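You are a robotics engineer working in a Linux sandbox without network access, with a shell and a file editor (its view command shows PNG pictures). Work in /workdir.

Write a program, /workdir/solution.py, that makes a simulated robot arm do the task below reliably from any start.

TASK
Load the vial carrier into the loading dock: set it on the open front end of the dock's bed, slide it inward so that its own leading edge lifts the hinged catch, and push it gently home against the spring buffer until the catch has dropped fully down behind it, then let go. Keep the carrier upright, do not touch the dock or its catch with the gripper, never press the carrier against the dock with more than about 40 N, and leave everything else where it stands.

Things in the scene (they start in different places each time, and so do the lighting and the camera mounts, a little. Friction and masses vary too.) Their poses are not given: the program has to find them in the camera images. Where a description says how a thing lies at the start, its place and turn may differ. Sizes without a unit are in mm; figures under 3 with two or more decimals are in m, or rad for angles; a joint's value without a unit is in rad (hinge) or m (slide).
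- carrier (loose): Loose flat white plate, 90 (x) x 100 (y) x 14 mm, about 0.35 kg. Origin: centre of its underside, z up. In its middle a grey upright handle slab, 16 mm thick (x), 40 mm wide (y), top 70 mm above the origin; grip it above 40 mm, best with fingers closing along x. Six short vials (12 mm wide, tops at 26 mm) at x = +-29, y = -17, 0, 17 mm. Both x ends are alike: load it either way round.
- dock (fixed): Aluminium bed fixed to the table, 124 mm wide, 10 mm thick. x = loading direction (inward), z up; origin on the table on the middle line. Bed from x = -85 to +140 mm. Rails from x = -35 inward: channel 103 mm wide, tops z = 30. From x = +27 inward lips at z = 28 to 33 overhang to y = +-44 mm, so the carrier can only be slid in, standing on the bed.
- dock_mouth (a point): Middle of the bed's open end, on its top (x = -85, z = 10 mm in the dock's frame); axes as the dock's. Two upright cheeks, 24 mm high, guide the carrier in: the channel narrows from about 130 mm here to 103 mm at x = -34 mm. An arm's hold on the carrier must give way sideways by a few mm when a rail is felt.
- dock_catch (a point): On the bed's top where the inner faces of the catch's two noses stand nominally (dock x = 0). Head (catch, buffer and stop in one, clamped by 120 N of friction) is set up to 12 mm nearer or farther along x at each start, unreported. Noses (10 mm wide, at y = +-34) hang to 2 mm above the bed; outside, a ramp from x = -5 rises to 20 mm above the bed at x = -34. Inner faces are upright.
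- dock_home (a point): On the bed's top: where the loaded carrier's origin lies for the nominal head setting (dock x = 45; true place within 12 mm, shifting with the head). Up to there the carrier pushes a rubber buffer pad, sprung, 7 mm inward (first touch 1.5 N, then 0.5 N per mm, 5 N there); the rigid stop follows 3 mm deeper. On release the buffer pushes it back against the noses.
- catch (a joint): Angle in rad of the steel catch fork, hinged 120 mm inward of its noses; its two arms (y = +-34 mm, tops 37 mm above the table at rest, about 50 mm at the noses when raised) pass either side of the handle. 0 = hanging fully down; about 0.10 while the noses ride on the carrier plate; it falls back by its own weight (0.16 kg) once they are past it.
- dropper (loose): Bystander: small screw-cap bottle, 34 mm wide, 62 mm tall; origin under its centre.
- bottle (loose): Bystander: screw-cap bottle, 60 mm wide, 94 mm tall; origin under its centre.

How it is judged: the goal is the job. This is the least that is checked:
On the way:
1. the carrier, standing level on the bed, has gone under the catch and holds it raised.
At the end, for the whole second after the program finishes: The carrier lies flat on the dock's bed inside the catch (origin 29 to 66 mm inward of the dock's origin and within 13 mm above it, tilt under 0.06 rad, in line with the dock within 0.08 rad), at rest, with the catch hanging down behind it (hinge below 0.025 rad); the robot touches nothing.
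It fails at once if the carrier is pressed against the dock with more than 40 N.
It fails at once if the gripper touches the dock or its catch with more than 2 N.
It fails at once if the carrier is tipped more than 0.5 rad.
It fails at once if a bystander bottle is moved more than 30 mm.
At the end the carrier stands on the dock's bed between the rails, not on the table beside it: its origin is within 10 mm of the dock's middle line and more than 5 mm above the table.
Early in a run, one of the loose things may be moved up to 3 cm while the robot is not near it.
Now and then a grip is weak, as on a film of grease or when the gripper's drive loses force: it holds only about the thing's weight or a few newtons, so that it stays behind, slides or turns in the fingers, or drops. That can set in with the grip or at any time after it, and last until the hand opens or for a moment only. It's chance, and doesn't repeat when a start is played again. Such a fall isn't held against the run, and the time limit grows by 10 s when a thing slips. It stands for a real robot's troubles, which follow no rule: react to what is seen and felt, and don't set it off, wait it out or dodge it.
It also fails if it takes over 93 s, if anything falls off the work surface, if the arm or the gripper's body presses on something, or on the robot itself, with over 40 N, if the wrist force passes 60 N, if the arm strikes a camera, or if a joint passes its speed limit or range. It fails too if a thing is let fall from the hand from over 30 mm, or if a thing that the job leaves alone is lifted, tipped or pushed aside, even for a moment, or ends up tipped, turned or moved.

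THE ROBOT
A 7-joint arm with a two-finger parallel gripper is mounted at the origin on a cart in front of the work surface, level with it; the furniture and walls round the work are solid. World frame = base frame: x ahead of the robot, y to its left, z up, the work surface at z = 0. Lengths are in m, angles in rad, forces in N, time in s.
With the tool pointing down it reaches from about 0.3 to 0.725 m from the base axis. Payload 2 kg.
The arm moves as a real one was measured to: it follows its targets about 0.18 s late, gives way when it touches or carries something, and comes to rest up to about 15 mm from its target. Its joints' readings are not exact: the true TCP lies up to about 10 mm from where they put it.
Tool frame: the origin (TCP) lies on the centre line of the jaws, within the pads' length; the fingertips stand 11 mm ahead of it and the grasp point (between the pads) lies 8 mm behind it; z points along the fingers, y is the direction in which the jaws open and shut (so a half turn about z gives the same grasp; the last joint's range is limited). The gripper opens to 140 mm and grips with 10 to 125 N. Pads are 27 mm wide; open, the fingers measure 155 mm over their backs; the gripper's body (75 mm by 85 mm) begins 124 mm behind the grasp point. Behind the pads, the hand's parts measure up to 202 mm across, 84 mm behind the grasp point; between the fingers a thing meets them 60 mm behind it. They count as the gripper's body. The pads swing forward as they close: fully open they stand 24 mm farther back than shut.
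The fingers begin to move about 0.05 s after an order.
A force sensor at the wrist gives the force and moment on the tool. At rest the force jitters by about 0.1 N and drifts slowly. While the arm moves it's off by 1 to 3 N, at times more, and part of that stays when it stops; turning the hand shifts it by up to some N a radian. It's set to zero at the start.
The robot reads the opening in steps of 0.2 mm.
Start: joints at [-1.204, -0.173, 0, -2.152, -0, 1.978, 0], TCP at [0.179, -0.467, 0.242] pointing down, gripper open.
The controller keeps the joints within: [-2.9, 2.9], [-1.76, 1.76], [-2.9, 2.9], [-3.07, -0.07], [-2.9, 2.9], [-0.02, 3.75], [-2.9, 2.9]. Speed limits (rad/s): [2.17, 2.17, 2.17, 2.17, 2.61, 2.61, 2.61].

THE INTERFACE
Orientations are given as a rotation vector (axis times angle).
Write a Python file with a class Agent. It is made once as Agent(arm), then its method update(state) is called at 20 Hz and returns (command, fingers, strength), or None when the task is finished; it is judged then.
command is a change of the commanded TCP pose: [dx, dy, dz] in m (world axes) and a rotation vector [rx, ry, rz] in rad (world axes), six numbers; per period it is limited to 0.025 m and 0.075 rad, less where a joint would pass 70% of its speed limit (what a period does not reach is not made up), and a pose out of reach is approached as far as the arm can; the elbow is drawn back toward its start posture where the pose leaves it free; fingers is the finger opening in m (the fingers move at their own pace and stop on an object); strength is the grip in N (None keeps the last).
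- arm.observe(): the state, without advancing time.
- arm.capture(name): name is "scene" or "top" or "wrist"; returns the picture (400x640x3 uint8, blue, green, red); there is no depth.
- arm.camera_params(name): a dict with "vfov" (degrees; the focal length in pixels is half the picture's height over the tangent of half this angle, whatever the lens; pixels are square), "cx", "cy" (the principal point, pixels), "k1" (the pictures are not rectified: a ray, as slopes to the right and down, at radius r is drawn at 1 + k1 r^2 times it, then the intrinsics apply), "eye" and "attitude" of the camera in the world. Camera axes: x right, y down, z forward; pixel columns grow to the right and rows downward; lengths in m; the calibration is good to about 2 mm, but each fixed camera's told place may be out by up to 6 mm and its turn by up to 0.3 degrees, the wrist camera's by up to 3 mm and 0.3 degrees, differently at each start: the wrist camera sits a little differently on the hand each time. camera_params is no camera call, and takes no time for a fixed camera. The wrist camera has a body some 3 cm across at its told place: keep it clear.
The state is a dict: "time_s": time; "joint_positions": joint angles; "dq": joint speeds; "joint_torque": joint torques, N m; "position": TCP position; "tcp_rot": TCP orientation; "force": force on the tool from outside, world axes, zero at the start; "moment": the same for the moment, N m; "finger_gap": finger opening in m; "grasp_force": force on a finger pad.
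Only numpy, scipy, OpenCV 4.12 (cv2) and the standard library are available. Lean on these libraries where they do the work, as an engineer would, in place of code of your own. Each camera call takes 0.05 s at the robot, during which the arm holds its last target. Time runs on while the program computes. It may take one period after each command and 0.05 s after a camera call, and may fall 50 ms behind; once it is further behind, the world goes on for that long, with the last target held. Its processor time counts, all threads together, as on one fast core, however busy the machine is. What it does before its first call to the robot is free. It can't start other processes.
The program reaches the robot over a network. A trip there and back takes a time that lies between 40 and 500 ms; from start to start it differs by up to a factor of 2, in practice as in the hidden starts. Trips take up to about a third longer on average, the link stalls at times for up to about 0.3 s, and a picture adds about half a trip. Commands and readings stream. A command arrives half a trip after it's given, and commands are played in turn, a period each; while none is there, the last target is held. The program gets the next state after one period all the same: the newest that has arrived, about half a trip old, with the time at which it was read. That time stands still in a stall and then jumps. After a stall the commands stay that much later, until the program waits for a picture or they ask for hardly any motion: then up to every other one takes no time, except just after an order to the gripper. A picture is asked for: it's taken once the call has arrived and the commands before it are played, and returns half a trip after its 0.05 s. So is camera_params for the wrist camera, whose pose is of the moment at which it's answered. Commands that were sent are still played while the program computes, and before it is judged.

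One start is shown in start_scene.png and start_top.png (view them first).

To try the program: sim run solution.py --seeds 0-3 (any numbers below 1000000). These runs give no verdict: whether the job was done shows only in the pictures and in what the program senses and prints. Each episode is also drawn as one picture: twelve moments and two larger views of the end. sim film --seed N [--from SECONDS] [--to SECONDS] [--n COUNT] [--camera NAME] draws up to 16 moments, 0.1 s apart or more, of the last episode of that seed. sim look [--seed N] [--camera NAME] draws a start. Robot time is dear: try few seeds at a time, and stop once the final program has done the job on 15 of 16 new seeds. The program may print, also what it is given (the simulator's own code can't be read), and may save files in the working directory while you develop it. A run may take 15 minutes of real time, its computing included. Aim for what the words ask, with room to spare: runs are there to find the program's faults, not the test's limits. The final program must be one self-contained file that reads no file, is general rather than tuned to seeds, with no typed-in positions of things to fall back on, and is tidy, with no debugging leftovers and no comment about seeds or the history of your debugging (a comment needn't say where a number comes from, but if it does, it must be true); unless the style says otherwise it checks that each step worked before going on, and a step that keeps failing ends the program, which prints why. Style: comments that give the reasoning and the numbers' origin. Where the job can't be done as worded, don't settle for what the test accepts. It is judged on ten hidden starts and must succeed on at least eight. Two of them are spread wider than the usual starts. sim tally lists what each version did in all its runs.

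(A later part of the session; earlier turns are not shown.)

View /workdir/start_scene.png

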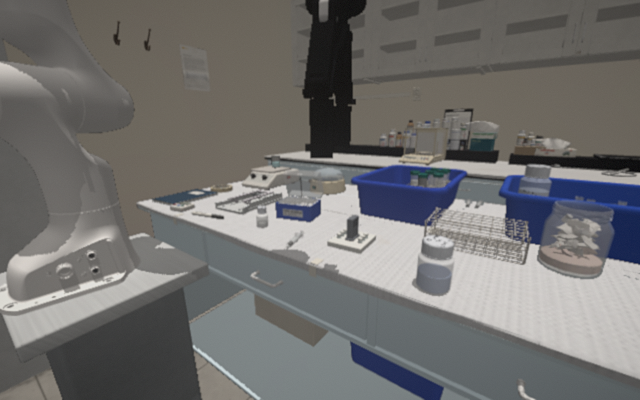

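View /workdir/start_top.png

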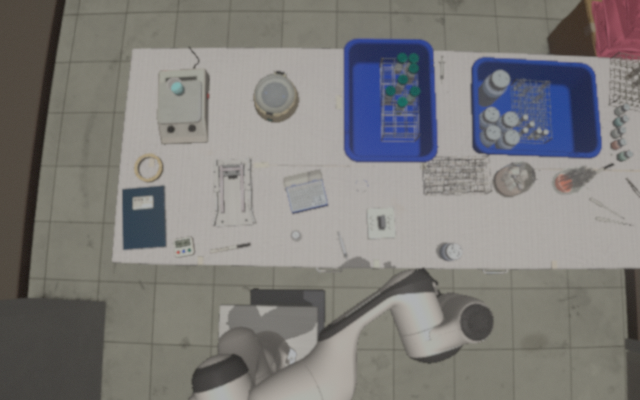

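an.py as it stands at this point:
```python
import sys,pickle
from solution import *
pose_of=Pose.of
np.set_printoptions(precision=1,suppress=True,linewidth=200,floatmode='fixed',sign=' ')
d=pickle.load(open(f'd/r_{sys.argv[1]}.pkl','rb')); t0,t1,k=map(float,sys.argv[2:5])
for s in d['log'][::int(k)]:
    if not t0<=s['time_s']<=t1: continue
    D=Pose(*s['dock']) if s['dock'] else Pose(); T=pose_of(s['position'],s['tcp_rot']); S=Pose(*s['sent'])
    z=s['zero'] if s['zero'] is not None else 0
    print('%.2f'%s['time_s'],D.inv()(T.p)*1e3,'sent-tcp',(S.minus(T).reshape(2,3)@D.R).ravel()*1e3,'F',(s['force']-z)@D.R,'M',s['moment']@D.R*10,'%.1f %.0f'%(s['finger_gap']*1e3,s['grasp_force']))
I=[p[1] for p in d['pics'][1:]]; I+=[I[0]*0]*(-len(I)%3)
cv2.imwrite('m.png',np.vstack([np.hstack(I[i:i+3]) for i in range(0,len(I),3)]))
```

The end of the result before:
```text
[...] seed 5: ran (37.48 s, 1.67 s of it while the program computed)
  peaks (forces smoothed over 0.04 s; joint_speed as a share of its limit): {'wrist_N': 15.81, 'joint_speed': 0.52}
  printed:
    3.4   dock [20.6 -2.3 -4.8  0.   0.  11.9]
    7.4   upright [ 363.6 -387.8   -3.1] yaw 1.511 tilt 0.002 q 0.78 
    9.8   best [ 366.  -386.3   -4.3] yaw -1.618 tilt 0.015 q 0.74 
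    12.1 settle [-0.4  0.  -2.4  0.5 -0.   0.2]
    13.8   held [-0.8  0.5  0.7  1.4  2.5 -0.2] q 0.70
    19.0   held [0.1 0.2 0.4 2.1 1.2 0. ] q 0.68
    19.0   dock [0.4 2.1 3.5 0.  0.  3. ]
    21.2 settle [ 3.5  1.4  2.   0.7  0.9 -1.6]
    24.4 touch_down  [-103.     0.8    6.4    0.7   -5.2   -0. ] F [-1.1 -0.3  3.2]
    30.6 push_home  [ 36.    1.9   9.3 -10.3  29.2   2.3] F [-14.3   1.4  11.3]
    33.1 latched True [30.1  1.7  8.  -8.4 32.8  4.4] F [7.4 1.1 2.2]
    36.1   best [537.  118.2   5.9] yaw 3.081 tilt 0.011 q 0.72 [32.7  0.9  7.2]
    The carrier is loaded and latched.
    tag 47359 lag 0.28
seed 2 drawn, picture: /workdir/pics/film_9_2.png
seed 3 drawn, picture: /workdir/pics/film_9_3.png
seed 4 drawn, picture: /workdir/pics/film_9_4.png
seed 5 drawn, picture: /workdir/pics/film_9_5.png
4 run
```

```bash
cd /workdir; python3 an.py 96489 17 33 5;  python3 an.py 43986 15 26 3
```

View /workdir/m.png

```text
17.14 [-111.8    0.3   93.5] sent-tcp [  6.7  -1.6   5.7 -14.4 -25.5  -7.9] F [-0.1  1.4 -0.8] M [-0.3 -1.7  0.1] 13.1 80
17.39 [-110.9   -0.2   94.2] sent-tcp [  7.2  -1.3   6.2 -14.4 -27.4  -7.6] F [-0.2  1.0 -0.4] M [-0.2 -1.5  0.0] 13.1 80
17.63 [-109.5   -0.4   94.9] sent-tcp [  6.8  -1.2   6.3 -13.6 -26.1  -8.0] F [ 0.1  0.8 -0.4] M [-0.2 -1.4  0.0] 13.1 80
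17.89 [-108.4   -0.5   95.5] sent-tcp [  6.0  -1.1   2.2 -12.5 -23.5  -8.6] F [-0.2 -0.1  0.0] M [-0.1 -1.3  0.0] 13.1 80
18.14 [-107.7   -0.6   95.8] sent-tcp [  5.8  -1.0  -6.8 -12.2 -23.2  -8.4] F [ 0.1 -1.0  0.1] M [-0.0 -0.9 -0.1] 13.1 80
18.39 [-105.9   -0.5   90.6] sent-tcp [  4.1  -1.1  -9.0 -11.7 -19.4  -8.3] F [-0.5 -0.7  0.5] M [-0.1 -1.2 -0.0] 13.1 80
18.64 [-106.1   -0.7   81.3] sent-tcp [  4.2  -1.0  -3.9 -11.4 -20.9  -8.1] F [-0.1 -0.1 -0.0] M [ 0.0 -1.0  0.1] 13.1 80
18.89 [-106.0   -0.6   75.7] sent-tcp [  4.1  -1.0  -1.0 -11.4 -22.1  -8.0] F [ 0.3 -0.1 -0.1] M [-0.1 -1.0 -0.1] 13.1 80
19.14 [-105.8   -0.6   72.9] sent-tcp [  3.8  -1.1  -0.7 -11.3 -21.7  -8.0] F [-0.1 -0.4 -0.6] M [-0.0 -1.0  0.1] 13.1 80
19.39 [-105.9   -0.6   70.6] sent-tcp [  3.7  -1.0  -0.9 -11.1 -21.1  -8.0] F [-0.1 -0.7 -0.0] M [-0.0 -1.1  0.0] 13.1 80
19.64 [-106.0   -0.6   68.1] sent-tcp [  3.8  -1.0  -0.9 -10.9 -20.9  -8.0] F [-0.0 -0.4  0.4] M [ 0.0 -1.1  0.0] 13.1 80
19.89 [-106.1   -0.7   65.6] sent-tcp [  3.8  -0.9  -0.9 -10.8 -20.8  -8.0] F [ 0.1 -0.4  0.3] M [-0.2 -1.1  0.1] 13.1 80
20.13 [-105.8   -0.6   63.8] sent-tcp [  3.4  -1.0  -1.6 -11.0 -19.7  -8.0] F [-0.4 -0.3  1.1] M [ 0.6 -0.8  0.2] 13.1 80
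20.38 [-104.8   -0.5   63.6] sent-tcp [  2.1  -1.1  -3.9 -11.7 -15.6  -8.2] F [-1.0 -0.5  2.3] M [ 0.8  0.4  0.4] 13.1 80
20.63 [-104.0   -0.4   63.4] sent-tcp [  9.2  -1.3  -4.2 -12.5 -11.2  -8.5] F [-1.1 -0.5  4.0] M [ 1.3  1.3  0.4] 13.1 80
20.89 [-102.8   -0.6   63.1] sent-tcp [ 18.0  -1.1  -4.0 -13.6  -5.4  -8.8] F [-1.4 -0.3  6.7] M [ 3.5  3.3  0.7] 13.1 81
21.14 [-98.0  -1.0  63.2] sent-tcp [ 23.2  -0.7  -4.0 -14.3   0.8  -8.9] F [-1.1  0.1  5.9] M [ 3.0  3.6  0.6] 13.1 81
21.39 [-87.0  -1.0  63.3] sent-tcp [ 22.2  -0.6  -4.1 -15.8   7.5  -7.7] F [-2.0  0.1  6.9] M [ 2.6  4.3  0.5] 13.1 81
21.64 [-76.8  -0.3  63.3] sent-tcp [ 22.0  -1.2  -4.1 -17.7  11.4  -6.2] F [-2.6 -0.3  7.6] M [ 2.9  9.8  0.7] 13.1 81
21.89 [-67.8   0.1  63.3] sent-tcp [ 23.0  -1.6  -4.0 -18.6  10.5  -5.3] F [-2.2 -0.5  6.7] M [ 2.9  8.3  0.8] 13.1 81
22.14 [-57.2   0.4  63.4] sent-tcp [ 22.4  -1.9  -4.1 -19.3  11.4  -3.9] F [-2.0 -1.2  5.4] M [ 2.8  5.2  0.6] 13.1 81
22.39 [-45.7   0.7  63.5] sent-tcp [ 20.9  -2.2  -4.1 -20.1  13.6  -2.0] F [-2.4  0.1  6.1] M [ 2.8  4.4  0.7] 13.1 81
22.64 [-35.4   0.9  63.6] sent-tcp [ 20.6  -2.4  -4.2 -20.4  14.2   0.0] F [-1.5 -0.5  6.7] M [ 2.8  3.5  0.7] 13.1 81
22.89 [-25.1   1.1  63.7] sent-tcp [ 20.3  -2.6  -4.3 -20.5  14.5   2.5] F [-2.2 -0.1  6.1] M [ 2.8  2.7  0.7] 13.1 81
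23.14 [-15.1   1.3  63.8] sent-tcp [ 20.3  -2.8  -4.5 -20.6  14.1   5.4] F [-1.7 -0.9  6.4] M [ 2.7  2.7  0.6] 13.1 81
23.39 [-5.1  1.5 64.0] sent-tcp [ 20.3  -3.0  -4.6 -20.5  13.6   8.7] F [-1.1 -0.8  6.4] M [ 2.6  2.3  0.5] 13.1 81
23.64 [  4.8   1.5  64.1] sent-tcp [ 19.4  -3.0  -4.7 -19.8  12.9  12.3] F [-1.5 -0.5  6.3] M [ 2.3  2.5  0.8] 13.1 81
23.89 [ 14.5   1.4  64.2] sent-tcp [ 14.7  -2.9  -4.9 -19.1  12.3  16.5] F [-0.8  0.3  6.9] M [ 2.1  2.2  0.7] 13.1 81
24.14 [ 21.3   1.4  64.3] sent-tcp [ 12.9  -2.9  -4.9 -18.3  11.9  20.4] F [-1.8 -0.6  6.2] M [ 1.8  2.2  0.7] 13.1 81
24.38 [ 26.0   1.4  64.4] sent-tcp [ 13.2  -2.9  -5.0 -17.4  11.3  24.1] F [-1.9 -0.3  6.7] M [ 1.6  2.7  0.8] 13.1 81
24.64 [ 27.0   1.4  64.8] sent-tcp [ 17.2  -2.9  -5.4 -15.3   0.9  27.8] F [-3.7 -1.3  7.6] M [ 2.0  9.3  1.0] 13.1 81
24.89 [ 29.3   1.3  65.0] sent-tcp [ 19.9  -2.8  -5.4 -13.8  -6.8  30.6] F [-4.9 -0.9  7.8] M [  2.0  12.6   0.9] 13.1 81
25.14 [ 31.4   1.1  65.2] sent-tcp [ 22.8  -2.6  -5.3 -12.3 -14.6  30.2] F [-5.8 -0.8  8.6] M [  2.2  16.1   1.0] 13.1 81
25.38 [ 33.4   0.9  65.3] sent-tcp [ 25.8  -2.4  -5.0 -10.9 -21.9  28.8] F [-6.2 -0.9  8.8] M [  2.3  19.5   1.0] 13.1 81
25.64 [ 35.7   0.8  65.5] sent-tcp [ 28.5  -2.3  -4.7  -9.5 -28.7  27.2] F [-7.1 -0.8  9.1] M [  2.1  23.3   0.9] 13.1 81
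25.89 [ 37.5   0.7  65.6] sent-tcp [ 31.7  -2.2  -4.1  -8.0 -36.2  26.1] F [-9.0 -0.5 10.5] M [  3.3  29.2   0.5] 13.1 81
26.13 [ 37.9   0.7  65.8] sent-tcp [ 36.3  -2.2  -3.7  -6.1 -47.0  26.5] F [-9.9 -0.1 10.2] M [  3.4  32.9   0.2] 13.1 81
26.38 [ 38.2   0.7  66.1] sent-tcp [ 41.0  -2.2  -3.1  -4.2 -58.3  26.8] F [-11.3  -0.4  10.3] M [ 4.1 38.3 -0.1] 13.1 81
26.64 [ 38.5   0.6  66.2] sent-tcp [ 45.7  -2.1  -2.8  -2.2 -69.6  27.2] F [-13.1  -0.0  10.8] M [ 4.4 44.2 -0.3] 13.1 81
26.88 [ 38.7   0.6  66.4] sent-tcp [ 45.5  -2.1  -2.9  -2.0 -71.2  27.2] F [-14.3  -0.1  11.4] M [ 4.7 49.3 -0.4] 13.1 81
27.14 [ 38.7   0.6  66.4] sent-tcp [ 35.5  -2.1  -3.0  -1.9 -56.2  27.2] F [-14.5  -0.1  11.2] M [ 4.6 49.5 -0.4] 13.1 81
27.39 [ 38.5   0.6  66.3] sent-tcp [ 23.2  -2.1  -2.9  -1.8 -37.2  27.0] F [-11.7   0.5   9.8] M [ 5.7 38.9 -0.5] 13.1 81
27.64 [ 38.2   0.6  66.3] sent-tcp [ 11.0  -2.1  -2.9  -1.7 -18.2  26.7] F [-8.6  0.2  7.8] M [ 5.7 26.9 -0.8] 13.1 81
27.89 [ 37.9   0.6  66.2] sent-tcp [-1.2 -2.1 -2.8 -1.6  0.5 26.2] F [-5.4 -0.1  6.5] M [ 4.9 16.0 -0.3] 13.1 81
28.14 [ 36.8   0.5  66.1] sent-tcp [-6.3 -2.0 -2.6 -1.1  7.2 25.2] F [-3.8 -0.4  8.6] M [ 5.1 10.7 -0.5] 13.1 81
28.39 [ 35.3   0.6  66.2] sent-tcp [-11.1  -2.1  -2.8  -0.5  13.1  24.8] F [-2.5 -0.6  8.2] M [ 4.5  5.2 -0.8] 13.1 81
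28.64 [ 35.1   0.6  66.2] sent-tcp [-17.2  -2.1  -2.7  -0.5  22.5  24.7] F [-0.8 -0.4  7.3] M [ 4.9 -0.7 -1.3] 13.1 81
28.89 [ 34.9   0.6  66.1] sent-tcp [-23.2  -2.1  -2.7  -0.4  32.1  24.5] F [ 1.7  0.1  6.1] M [ 5.4 -9.4 -1.9] 13.1 81
29.14 [ 34.6   0.6  66.1] sent-tcp [-29.2  -2.1  -2.7  -0.4  41.8  24.4] F [ 4.3 -0.0  4.8] M [  5.0 -18.4  -2.1] 13.1 80
29.39 [ 34.4   0.7  66.1] sent-tcp [-32.7  -2.2  -2.7  -0.4  47.5  24.2] F [ 6.3  0.3  3.6] M [  5.2 -27.1  -2.3] 13.1 80
29.64 [ 34.2   0.7  66.1] sent-tcp [-32.5  -2.2  -2.6  -0.4  47.5  24.1] F [ 7.8  0.5  2.7] M [  5.1 -31.3  -2.6] 13.1 80
29.89 [ 34.2   0.7  66.1] sent-tcp [-32.5  -2.2  -2.7  -0.4  47.6  24.1] F [ 7.8  0.3  2.9] M [  5.1 -31.3  -2.6] 13.1 80
30.14 [ 34.2   0.7  66.1] sent-tcp [-16.3  -2.2  -2.7  -0.4  23.8  24.2] F [ 8.0  0.2  3.0] M [  5.0 -31.3  -2.5] 13.1 80
30.39 [ 34.6   0.7  66.2] sent-tcp [-0.3 -2.2 -2.7 -0.5  1.0 24.4] F [ 4.3  0.3  3.7] M [  5.3 -18.1  -2.0] 13.1 80
30.64 [ 34.9   0.6  66.2] sent-tcp [-0.7 -2.1 -2.8 -0.6  2.0 24.6] F [ 0.5  0.4  4.5] M [ 5.8 -5.2 -1.9] 13.1 80
30.89 [ 35.0   0.6  66.2] sent-tcp [-0.7 -2.1 -2.8 -0.6  2.0 24.5] F [ 0.6  0.5  4.6] M [ 6.0 -4.9 -1.8] 13.1 80
31.14 [35.1 -0.2 65.8] sent-tcp [-0.9 -1.3 -2.4 -0.3  2.1 23.7] F [-0.1 -0.4  3.8] M [ 0.2 -1.6  0.0] 55.8 0
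31.39 [35.2 -0.6 65.8] sent-tcp [-0.8 -0.7  6.6 -0.1  1.8 19.9] F [-0.2 -0.2  3.6] M [ 0.3 -1.8  0.0] 56.0 0
31.64 [35.2 -0.6 65.9] sent-tcp [-0.2 -0.2 40.1 -0.0  0.6  6.0] F [ 0.2 -0.3  3.6] M [ 0.3 -1.7  0.0] 56.0 0
31.89 [36.1 -0.9 80.0] sent-tcp [-0.9  0.3 40.9  0.3  1.7  0.4] F [ 0.0 -0.5  1.2] M [ 0.4 -1.9  0.1] 56.0 0
32.14 [ 37.8  -1.4 113.1] sent-tcp [-2.6  0.7  7.8  0.4  9.3  1.0] F [ 0.0 -1.2  5.5] M [ 0.3 -1.7  0.3] 56.0 0
32.39 [ 36.8  -1.5 119.2] sent-tcp [-1.6  0.8  1.7  0.5 10.1  0.9] F [-0.6 -0.6  3.6] M [ 0.4 -1.6 -0.0] 56.0 0
15.10 [-115.0  -14.8  213.3] sent-tcp [  9.2  17.0  -3.0  18.6  -9.1 -60.2] F [-3.4  0.3  0.1] M [ 2.6 -0.0  0.1] 13.3 79
15.25 [-116.5   -3.5  213.2] sent-tcp [ 10.8   5.8 -29.9  12.9  -7.8 -31.0] F [-2.1 -1.1 -0.5] M [ 1.7 -0.5  0.0] 13.3 80
15.40 [-113.9    0.9  206.7] sent-tcp [  8.1   1.4 -56.6   0.7  -9.8 -17.9] F [-0.8 -2.1  2.1] M [ 0.5 -0.6  0.2] 13.3 80
15.55 [-109.8    1.8  185.0] sent-tcp [  4.0   0.4 -64.9  -6.9 -11.1 -11.8] F [-0.6 -2.1  1.2] M [-0.4 -1.6  0.2] 13.3 80
15.70 [-109.2    1.2  150.8] sent-tcp [  3.5   1.0 -48.2  -7.6 -16.2 -10.1] F [-0.3 -1.6  1.2] M [-0.5 -1.6  0.2] 13.3 80
15.85 [-110.9    1.1  117.8] sent-tcp [  5.1   1.2 -16.5  -7.7 -23.0 -10.3] F [-1.1 -1.6 -0.5] M [-0.6 -1.5  0.1] 13.3 80
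15.99 [-112.3    1.6   98.2] sent-tcp [  6.5   0.6   3.1  -9.0 -29.4 -10.5] F [-0.8 -3.4 -2.1] M [-0.6 -1.3  0.2] 13.3 80
16.15 [-112.0    2.4   93.2] sent-tcp [  6.2  -0.2   8.0 -10.5 -30.8 -10.0] F [-0.9 -2.5 -1.1] M [-0.6 -1.6  0.2] 13.3 80
16.59 [-110.5    1.5   90.7] sent-tcp [  5.1   0.2   7.6 -11.0 -27.8  -7.0] F [-0.2 -2.2 -0.4] M [-0.4 -1.7  0.1] 13.3 80
16.74 [-110.5    1.6   90.7] sent-tcp [  4.9   0.8   7.6 -11.0 -27.7  -6.1] F [-0.3 -2.5 -0.4] M [-0.7 -1.8  0.2] 13.3 80
16.79 [-110.5    1.7   90.7] sent-tcp [  4.9   0.6   7.6 -11.0 -27.6  -6.7] F [-0.4 -2.7 -0.6] M [-0.8 -1.8  0.1] 13.3 80
17.04 [-111.3    3.5   90.9] sent-tcp [  6.3  -1.4   8.3 -13.2 -28.6 -12.0] F [-0.5 -2.3 -0.6] M [-0.3 -1.6  0.2] 13.3 80
17.19 [-111.3    3.6   91.0] sent-tcp [  7.2  -2.1   9.5 -17.0 -30.5 -15.6] F [-0.7 -2.5 -0.6] M [-0.4 -1.8  0.1] 13.3 80
17.34 [-111.0    3.1   91.1] sent-tcp [  7.8  -2.1  10.7 -19.9 -31.9 -18.2] F [-0.7 -1.9 -0.5] M [-0.4 -1.7  0.1] 13.3 80
17.49 [-110.7    2.4   91.3] sent-tcp [  8.2  -1.7  11.9 -19.8 -32.1 -18.9] F [-0.5 -2.5 -1.0] M [-0.4 -1.8  0.2] 13.3 80
17.64 [-110.3    1.7   91.4] sent-tcp [  8.6  -1.2  13.1 -18.5 -31.8 -18.6] F [-0.8 -2.5 -0.4] M [-0.2 -1.5  0.3] 13.3 80
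17.79 [-110.0    1.1   91.5] sent-tcp [  9.0  -0.6  14.2 -16.6 -31.1 -17.5] F [-0.8 -2.5 -0.5] M [ 0.1 -1.4  0.2] 13.3 79
17.94 [-109.8    0.6   91.6] sent-tcp [  9.4  -0.1  15.4 -14.6 -30.4 -16.0] F [-0.7 -2.4 -0.4] M [ 0.1 -1.4  0.2] 13.3 79
18.09 [-109.3    0.3   91.9] sent-tcp [  9.5   0.2  16.3 -13.1 -29.2 -14.5] F [-0.4 -2.3 -0.5] M [ 0.1 -1.0  0.2] 13.3 79
18.24 [-108.1    0.5   92.8] sent-tcp [  8.7   0.1  16.5 -12.6 -26.5 -13.1] F [-0.1 -1.7 -0.1] M [ 0.3 -1.1 -0.0] 13.3 79
18.39 [-106.8    0.9   93.8] sent-tcp [  7.6  -0.2  16.3 -12.8 -23.3 -12.0] F [-0.7 -2.3 -0.6] M [ 0.2 -1.1  0.1] 13.3 79
18.54 [-105.6    1.3   94.8] sent-tcp [  6.3  -0.7  16.1 -13.4 -19.9 -11.1] F [-0.9 -2.0 -0.7] M [ 0.3 -1.2  0.2] 13.3 79
18.69 [-104.7    1.6   95.6] sent-tcp [  5.4  -1.0  15.2 -13.8 -18.0 -10.6] F [-0.4 -2.5 -0.1] M [ 0.3 -1.0  0.2] 13.3 79
18.84 [-104.0    1.9   96.2] sent-tcp [  4.4  -1.5  11.1 -14.6 -15.5 -10.2] F [ 0.2 -0.0 -0.4] M [ 0.3 -0.9  0.1] 13.3 79
18.97 [-103.6    2.1   96.6] sent-tcp [  3.5  -1.8   5.5 -15.5 -13.0 -10.0] F [-0.1  0.2 -0.3] M [ 0.3 -1.0  0.1] 13.3 79
18.97 [-103.6    2.1   96.6] sent-tcp [  3.0  -2.1   0.3 -16.1 -11.1  -9.9] F [-0.1  0.2 -0.3] M [ 0.3 -1.0  0.1] 13.3 79
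19.28 [-103.4    1.9   96.7] sent-tcp [  2.3  -2.1  -4.2 -15.7  -8.5  -9.5] F [-0.4  0.1 -0.3] M [ 0.3 -0.9  0.1] 13.3 79
19.44 [-103.4    1.6   96.5] sent-tcp [  1.7  -2.0  -7.2 -15.1  -6.5  -9.1] F [ 0.1 -0.1 -0.4] M [ 0.3 -1.1  0.2] 13.3 79
19.58 [-104.4    1.1   94.3] sent-tcp [  2.2  -1.5  -7.2 -12.9  -9.2  -8.8] F [-0.5 -0.4 -0.2] M [ 0.4 -1.1  0.1] 13.3 79
19.74 [-106.3    0.1   89.8] sent-tcp [  4.1  -0.5  -4.5  -8.9 -17.5  -8.4] F [-0.6 -0.3 -0.3] M [ 0.3 -1.0  0.1] 13.3 79
19.89 [-107.2   -0.2   86.1] sent-tcp [  5.0   0.0  -2.3  -6.5 -23.3  -8.1] F [-1.0 -0.2 -0.6] M [ 0.5 -1.4  0.2] 13.3 79
20.04 [-107.3   -0.1   83.6] sent-tcp [  5.3   0.1  -1.3  -5.4 -26.8  -8.0] F [-0.1 -0.2 -0.3] M [ 0.7 -1.6  0.2] 13.3 79
20.19 [-107.0    0.2   82.0] sent-tcp [  5.2  -0.0  -1.2  -4.9 -28.7  -7.9] F [-0.0 -0.2 -0.3] M [ 0.4 -1.5  0.1] 13.3 79
20.34 [-106.6    0.5   80.8] sent-tcp [  4.8  -0.3  -1.5  -5.0 -29.2  -7.9] F [ 0.1 -0.9 -0.3] M [ 0.5 -1.6  0.2] 13.3 79
20.49 [-106.3    0.8   79.4] sent-tcp [  4.5  -0.5  -1.6  -5.3 -29.0  -7.9] F [-0.2  0.1 -0.3] M [ 0.5 -1.5  0.2] 13.3 79
20.64 [-106.1    0.9   77.9] sent-tcp [  4.3  -0.6  -1.5  -5.6 -28.5  -8.1] F [-0.1  0.0 -0.2] M [ 0.4 -1.4  0.3] 13.3 79
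20.79 [-106.1    0.9   76.3] sent-tcp [  4.2  -0.7  -1.5  -5.9 -27.8  -8.3] F [-0.2  0.2 -0.2] M [ 0.4 -1.2  0.2] 13.3 79
20.94 [-106.1    0.9   74.8] sent-tcp [  4.1  -0.7  -1.4  -6.2 -27.0  -8.4] F [-0.3 -0.6 -0.2] M [ 0.4 -1.3  0.2] 13.3 79
21.09 [-106.1    0.9   73.3] sent-tcp [  4.1  -0.7  -1.4  -6.4 -26.3  -8.5] F [-0.1  0.2 -0.2] M [ 0.3 -1.4  0.1] 13.3 79
21.24 [-106.2    0.8   71.8] sent-tcp [  4.2  -0.6  -1.4  -6.6 -25.6  -8.6] F [-0.7  0.3 -0.2] M [ 0.3 -1.2  0.2] 13.3 79
21.38 [-106.3    0.8   70.4] sent-tcp [  4.2  -0.6  -1.5  -6.8 -25.1  -8.6] F [-0.1 -0.0 -0.4] M [ 0.4 -1.2  0.2] 13.3 79
21.53 [-106.3    0.8   68.9] sent-tcp [  4.3  -0.6  -1.5  -6.8 -24.7  -8.6] F [-0.0 -0.2 -0.1] M [ 0.3 -1.3  0.2] 13.3 79
21.69 [-106.4    0.7   67.3] sent-tcp [  4.3  -0.5  -1.5  -6.9 -24.4  -8.6] F [-0.3 -0.5  0.4] M [ 0.4 -0.9  0.2] 13.3 79
21.84 [-106.4    0.7   65.8] sent-tcp [  4.3  -0.5  -1.5  -6.9 -24.2  -8.5] F [ 0.5 -0.8 -0.3] M [ 0.4 -1.2  0.3] 13.3 79
21.99 [-106.4    0.7   64.3] sent-tcp [  4.3  -0.5  -1.5  -6.9 -24.1  -8.5] F [ 0.4 -0.8 -0.1] M [ 0.5 -1.2  0.2] 13.3 79
22.13 [-105.8    1.0   64.0] sent-tcp [  3.7  -0.7  -2.6  -7.7 -22.1  -8.5] F [-0.1 -0.8  1.4] M [ 0.4 -0.9  0.3] 13.3 80
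22.29 [-105.3    1.2   63.8] sent-tcp [  3.0  -1.0  -4.0  -8.7 -19.9  -8.4] F [-0.4 -0.4  2.2] M [ 0.6 -0.3  0.3] 13.3 80
22.44 [-104.8    1.4   63.7] sent-tcp [  2.3  -1.4  -5.3  -9.8 -17.3  -8.4] F [-0.7 -1.2  2.7] M [ 0.8 -0.3  0.3] 13.3 80
22.59 [-104.4    1.7   63.5] sent-tcp [  1.8  -1.6  12.6 -10.5 -15.8  -8.5] F [-0.6 -1.1  3.6] M [ 0.8 -0.1  0.4] 13.3 80
22.74 [-104.1    1.8   63.4] sent-tcp [  1.5  -1.8  12.7 -11.0 -14.7  -8.4] F [-1.0 -1.2  4.6] M [ 0.3  0.3  0.3] 13.3 80
22.89 [-103.8    2.0   63.8] sent-tcp [  0.8  -1.9  12.4 -11.4  -9.3  -8.5] F [-0.4 -1.1  0.1] M [-0.1 -0.8  0.2] 13.3 79
23.04 [-103.9    2.2   63.9] sent-tcp [  0.4  -2.1  12.3 -11.5  -4.9  -8.8] F [-0.1 -0.4 -0.1] M [ 0.3 -0.8  0.2] 13.3 79
23.19 [-104.0    2.1   63.8] sent-tcp [  0.1  -2.0  12.3 -11.3  -0.9  -8.8] F [ 0.1 -0.5  0.1] M [ 0.4 -1.0  0.2] 13.3 79
23.34 [-104.4    1.8   63.7] sent-tcp [  0.4  -1.7  12.4 -10.7  -0.8  -8.5] F [ 0.0 -0.3  0.8] M [ 0.9 -1.5  0.2] 13.3 79
23.49 [-104.8    1.3   63.8] sent-tcp [ 0.8 -1.2 12.4 -9.9 -2.3 -8.1] F [-0.1 -0.5  1.0] M [ 1.0 -1.7  0.1] 13.3 80
23.64 [-105.5    0.8   63.9] sent-tcp [ 1.5 -0.7 12.3 -8.9 -4.3 -7.6] F [-0.0 -0.3  0.7] M [ 1.1 -1.8  0.1] 13.3 80
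23.79 [-105.8    0.5   64.0] sent-tcp [ 1.8 -0.4 12.2 -8.4 -5.4 -7.4] F [-0.3 -0.1  1.1] M [ 1.2 -1.8  0.2] 13.3 80
23.93 [-105.9    0.4   64.1] sent-tcp [ 1.9 -0.3 12.1 -8.2 -5.7 -7.4] F [-1.0  0.4  1.7] M [ 3.1  5.8  0.5] 23.2 3
24.09 [-105.0    1.0   66.8] sent-tcp [ 1.0 -0.9  9.3 -9.3 -3.0 -7.8] F [-0.1  0.0  3.9] M [ 0.7 -0.9  0.2] 55.8 0
24.23 [-103.9    1.3   69.2] sent-tcp [ -0.1  -1.2   8.3 -10.4   0.4  -7.3] F [ 0.3 -0.4  4.3] M [ 0.4 -0.7  0.1] 56.0 0
24.39 [-103.8    1.3   69.7] sent-tcp [-0.2 -0.7 23.4 -7.1  0.7 -4.7] F [ 0.0 -0.5  3.6] M [ 0.5 -0.7  0.1] 56.0 0
24.53 [-103.8    1.2   69.7] sent-tcp [-0.1 -0.2 44.1 -2.4  0.4 -1.5] F [-0.0 -0.4  3.9] M [ 0.5 -0.7  0.2] 56.0 0
24.69 [-104.0    1.1   70.8] sent-tcp [ 0.1  0.2 53.4  0.4 -0.7  0.2] F [-0.2 -1.1  2.5] M [ 0.6 -0.7  0.3] 56.0 0
24.84 [-103.3    1.1   81.1] sent-tcp [-0.6  0.2 53.5  1.6 -2.2  0.5] F [-0.7  0.8  2.7] M [ 0.7 -0.9  0.1] 56.0 0
24.99 [-101.4    1.4  101.3] sent-tcp [-2.4 -0.1 56.2  1.0  1.3  1.2] F [-0.1  1.8  3.3] M [ 0.7 -0.9  0.2] 56.0 0
25.13 [-100.8    1.3  117.3] sent-tcp [-3.1 -0.0 62.9 -0.9  7.0  1.5] F [ 0.1  0.1  4.1] M [ 0.5 -0.7  0.2] 56.0 0
25.29 [-101.9    0.7  128.5] sent-tcp [-2.0  0.6 62.1  0.1  5.8  1.4] F [-0.4  0.0  2.0] M [ 0.4 -0.5  0.3] 56.0 0
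25.44 [-101.8    0.7  145.9] sent-tcp [ -1.2 -10.1  44.8   0.6   4.4   1.4] F [-0.1 -0.7  2.1] M [ 0.6 -0.8  0.1] 56.0 0
25.59 [-100.9    1.0  169.2] sent-tcp [ -0.2 -33.9  21.4  -2.8   9.7   1.7] F [-0.6  0.1  5.1] M [ 0.6 -0.8  0.3] 56.0 0
25.74 [-100.8    0.5  185.0] sent-tcp [  1.5 -57.0   5.7  -7.2  16.8   2.8] F [-0.1  0.2  6.1] M [ 1.1 -0.5  0.3] 80.5 0
25.89 [-100.7   -6.0  187.8] sent-tcp [  2.2 -61.2   2.9  -9.0  13.9  14.0] F [-0.1  0.2  3.7] M [ 1.3 -0.1  0.1] 118.0 0
```

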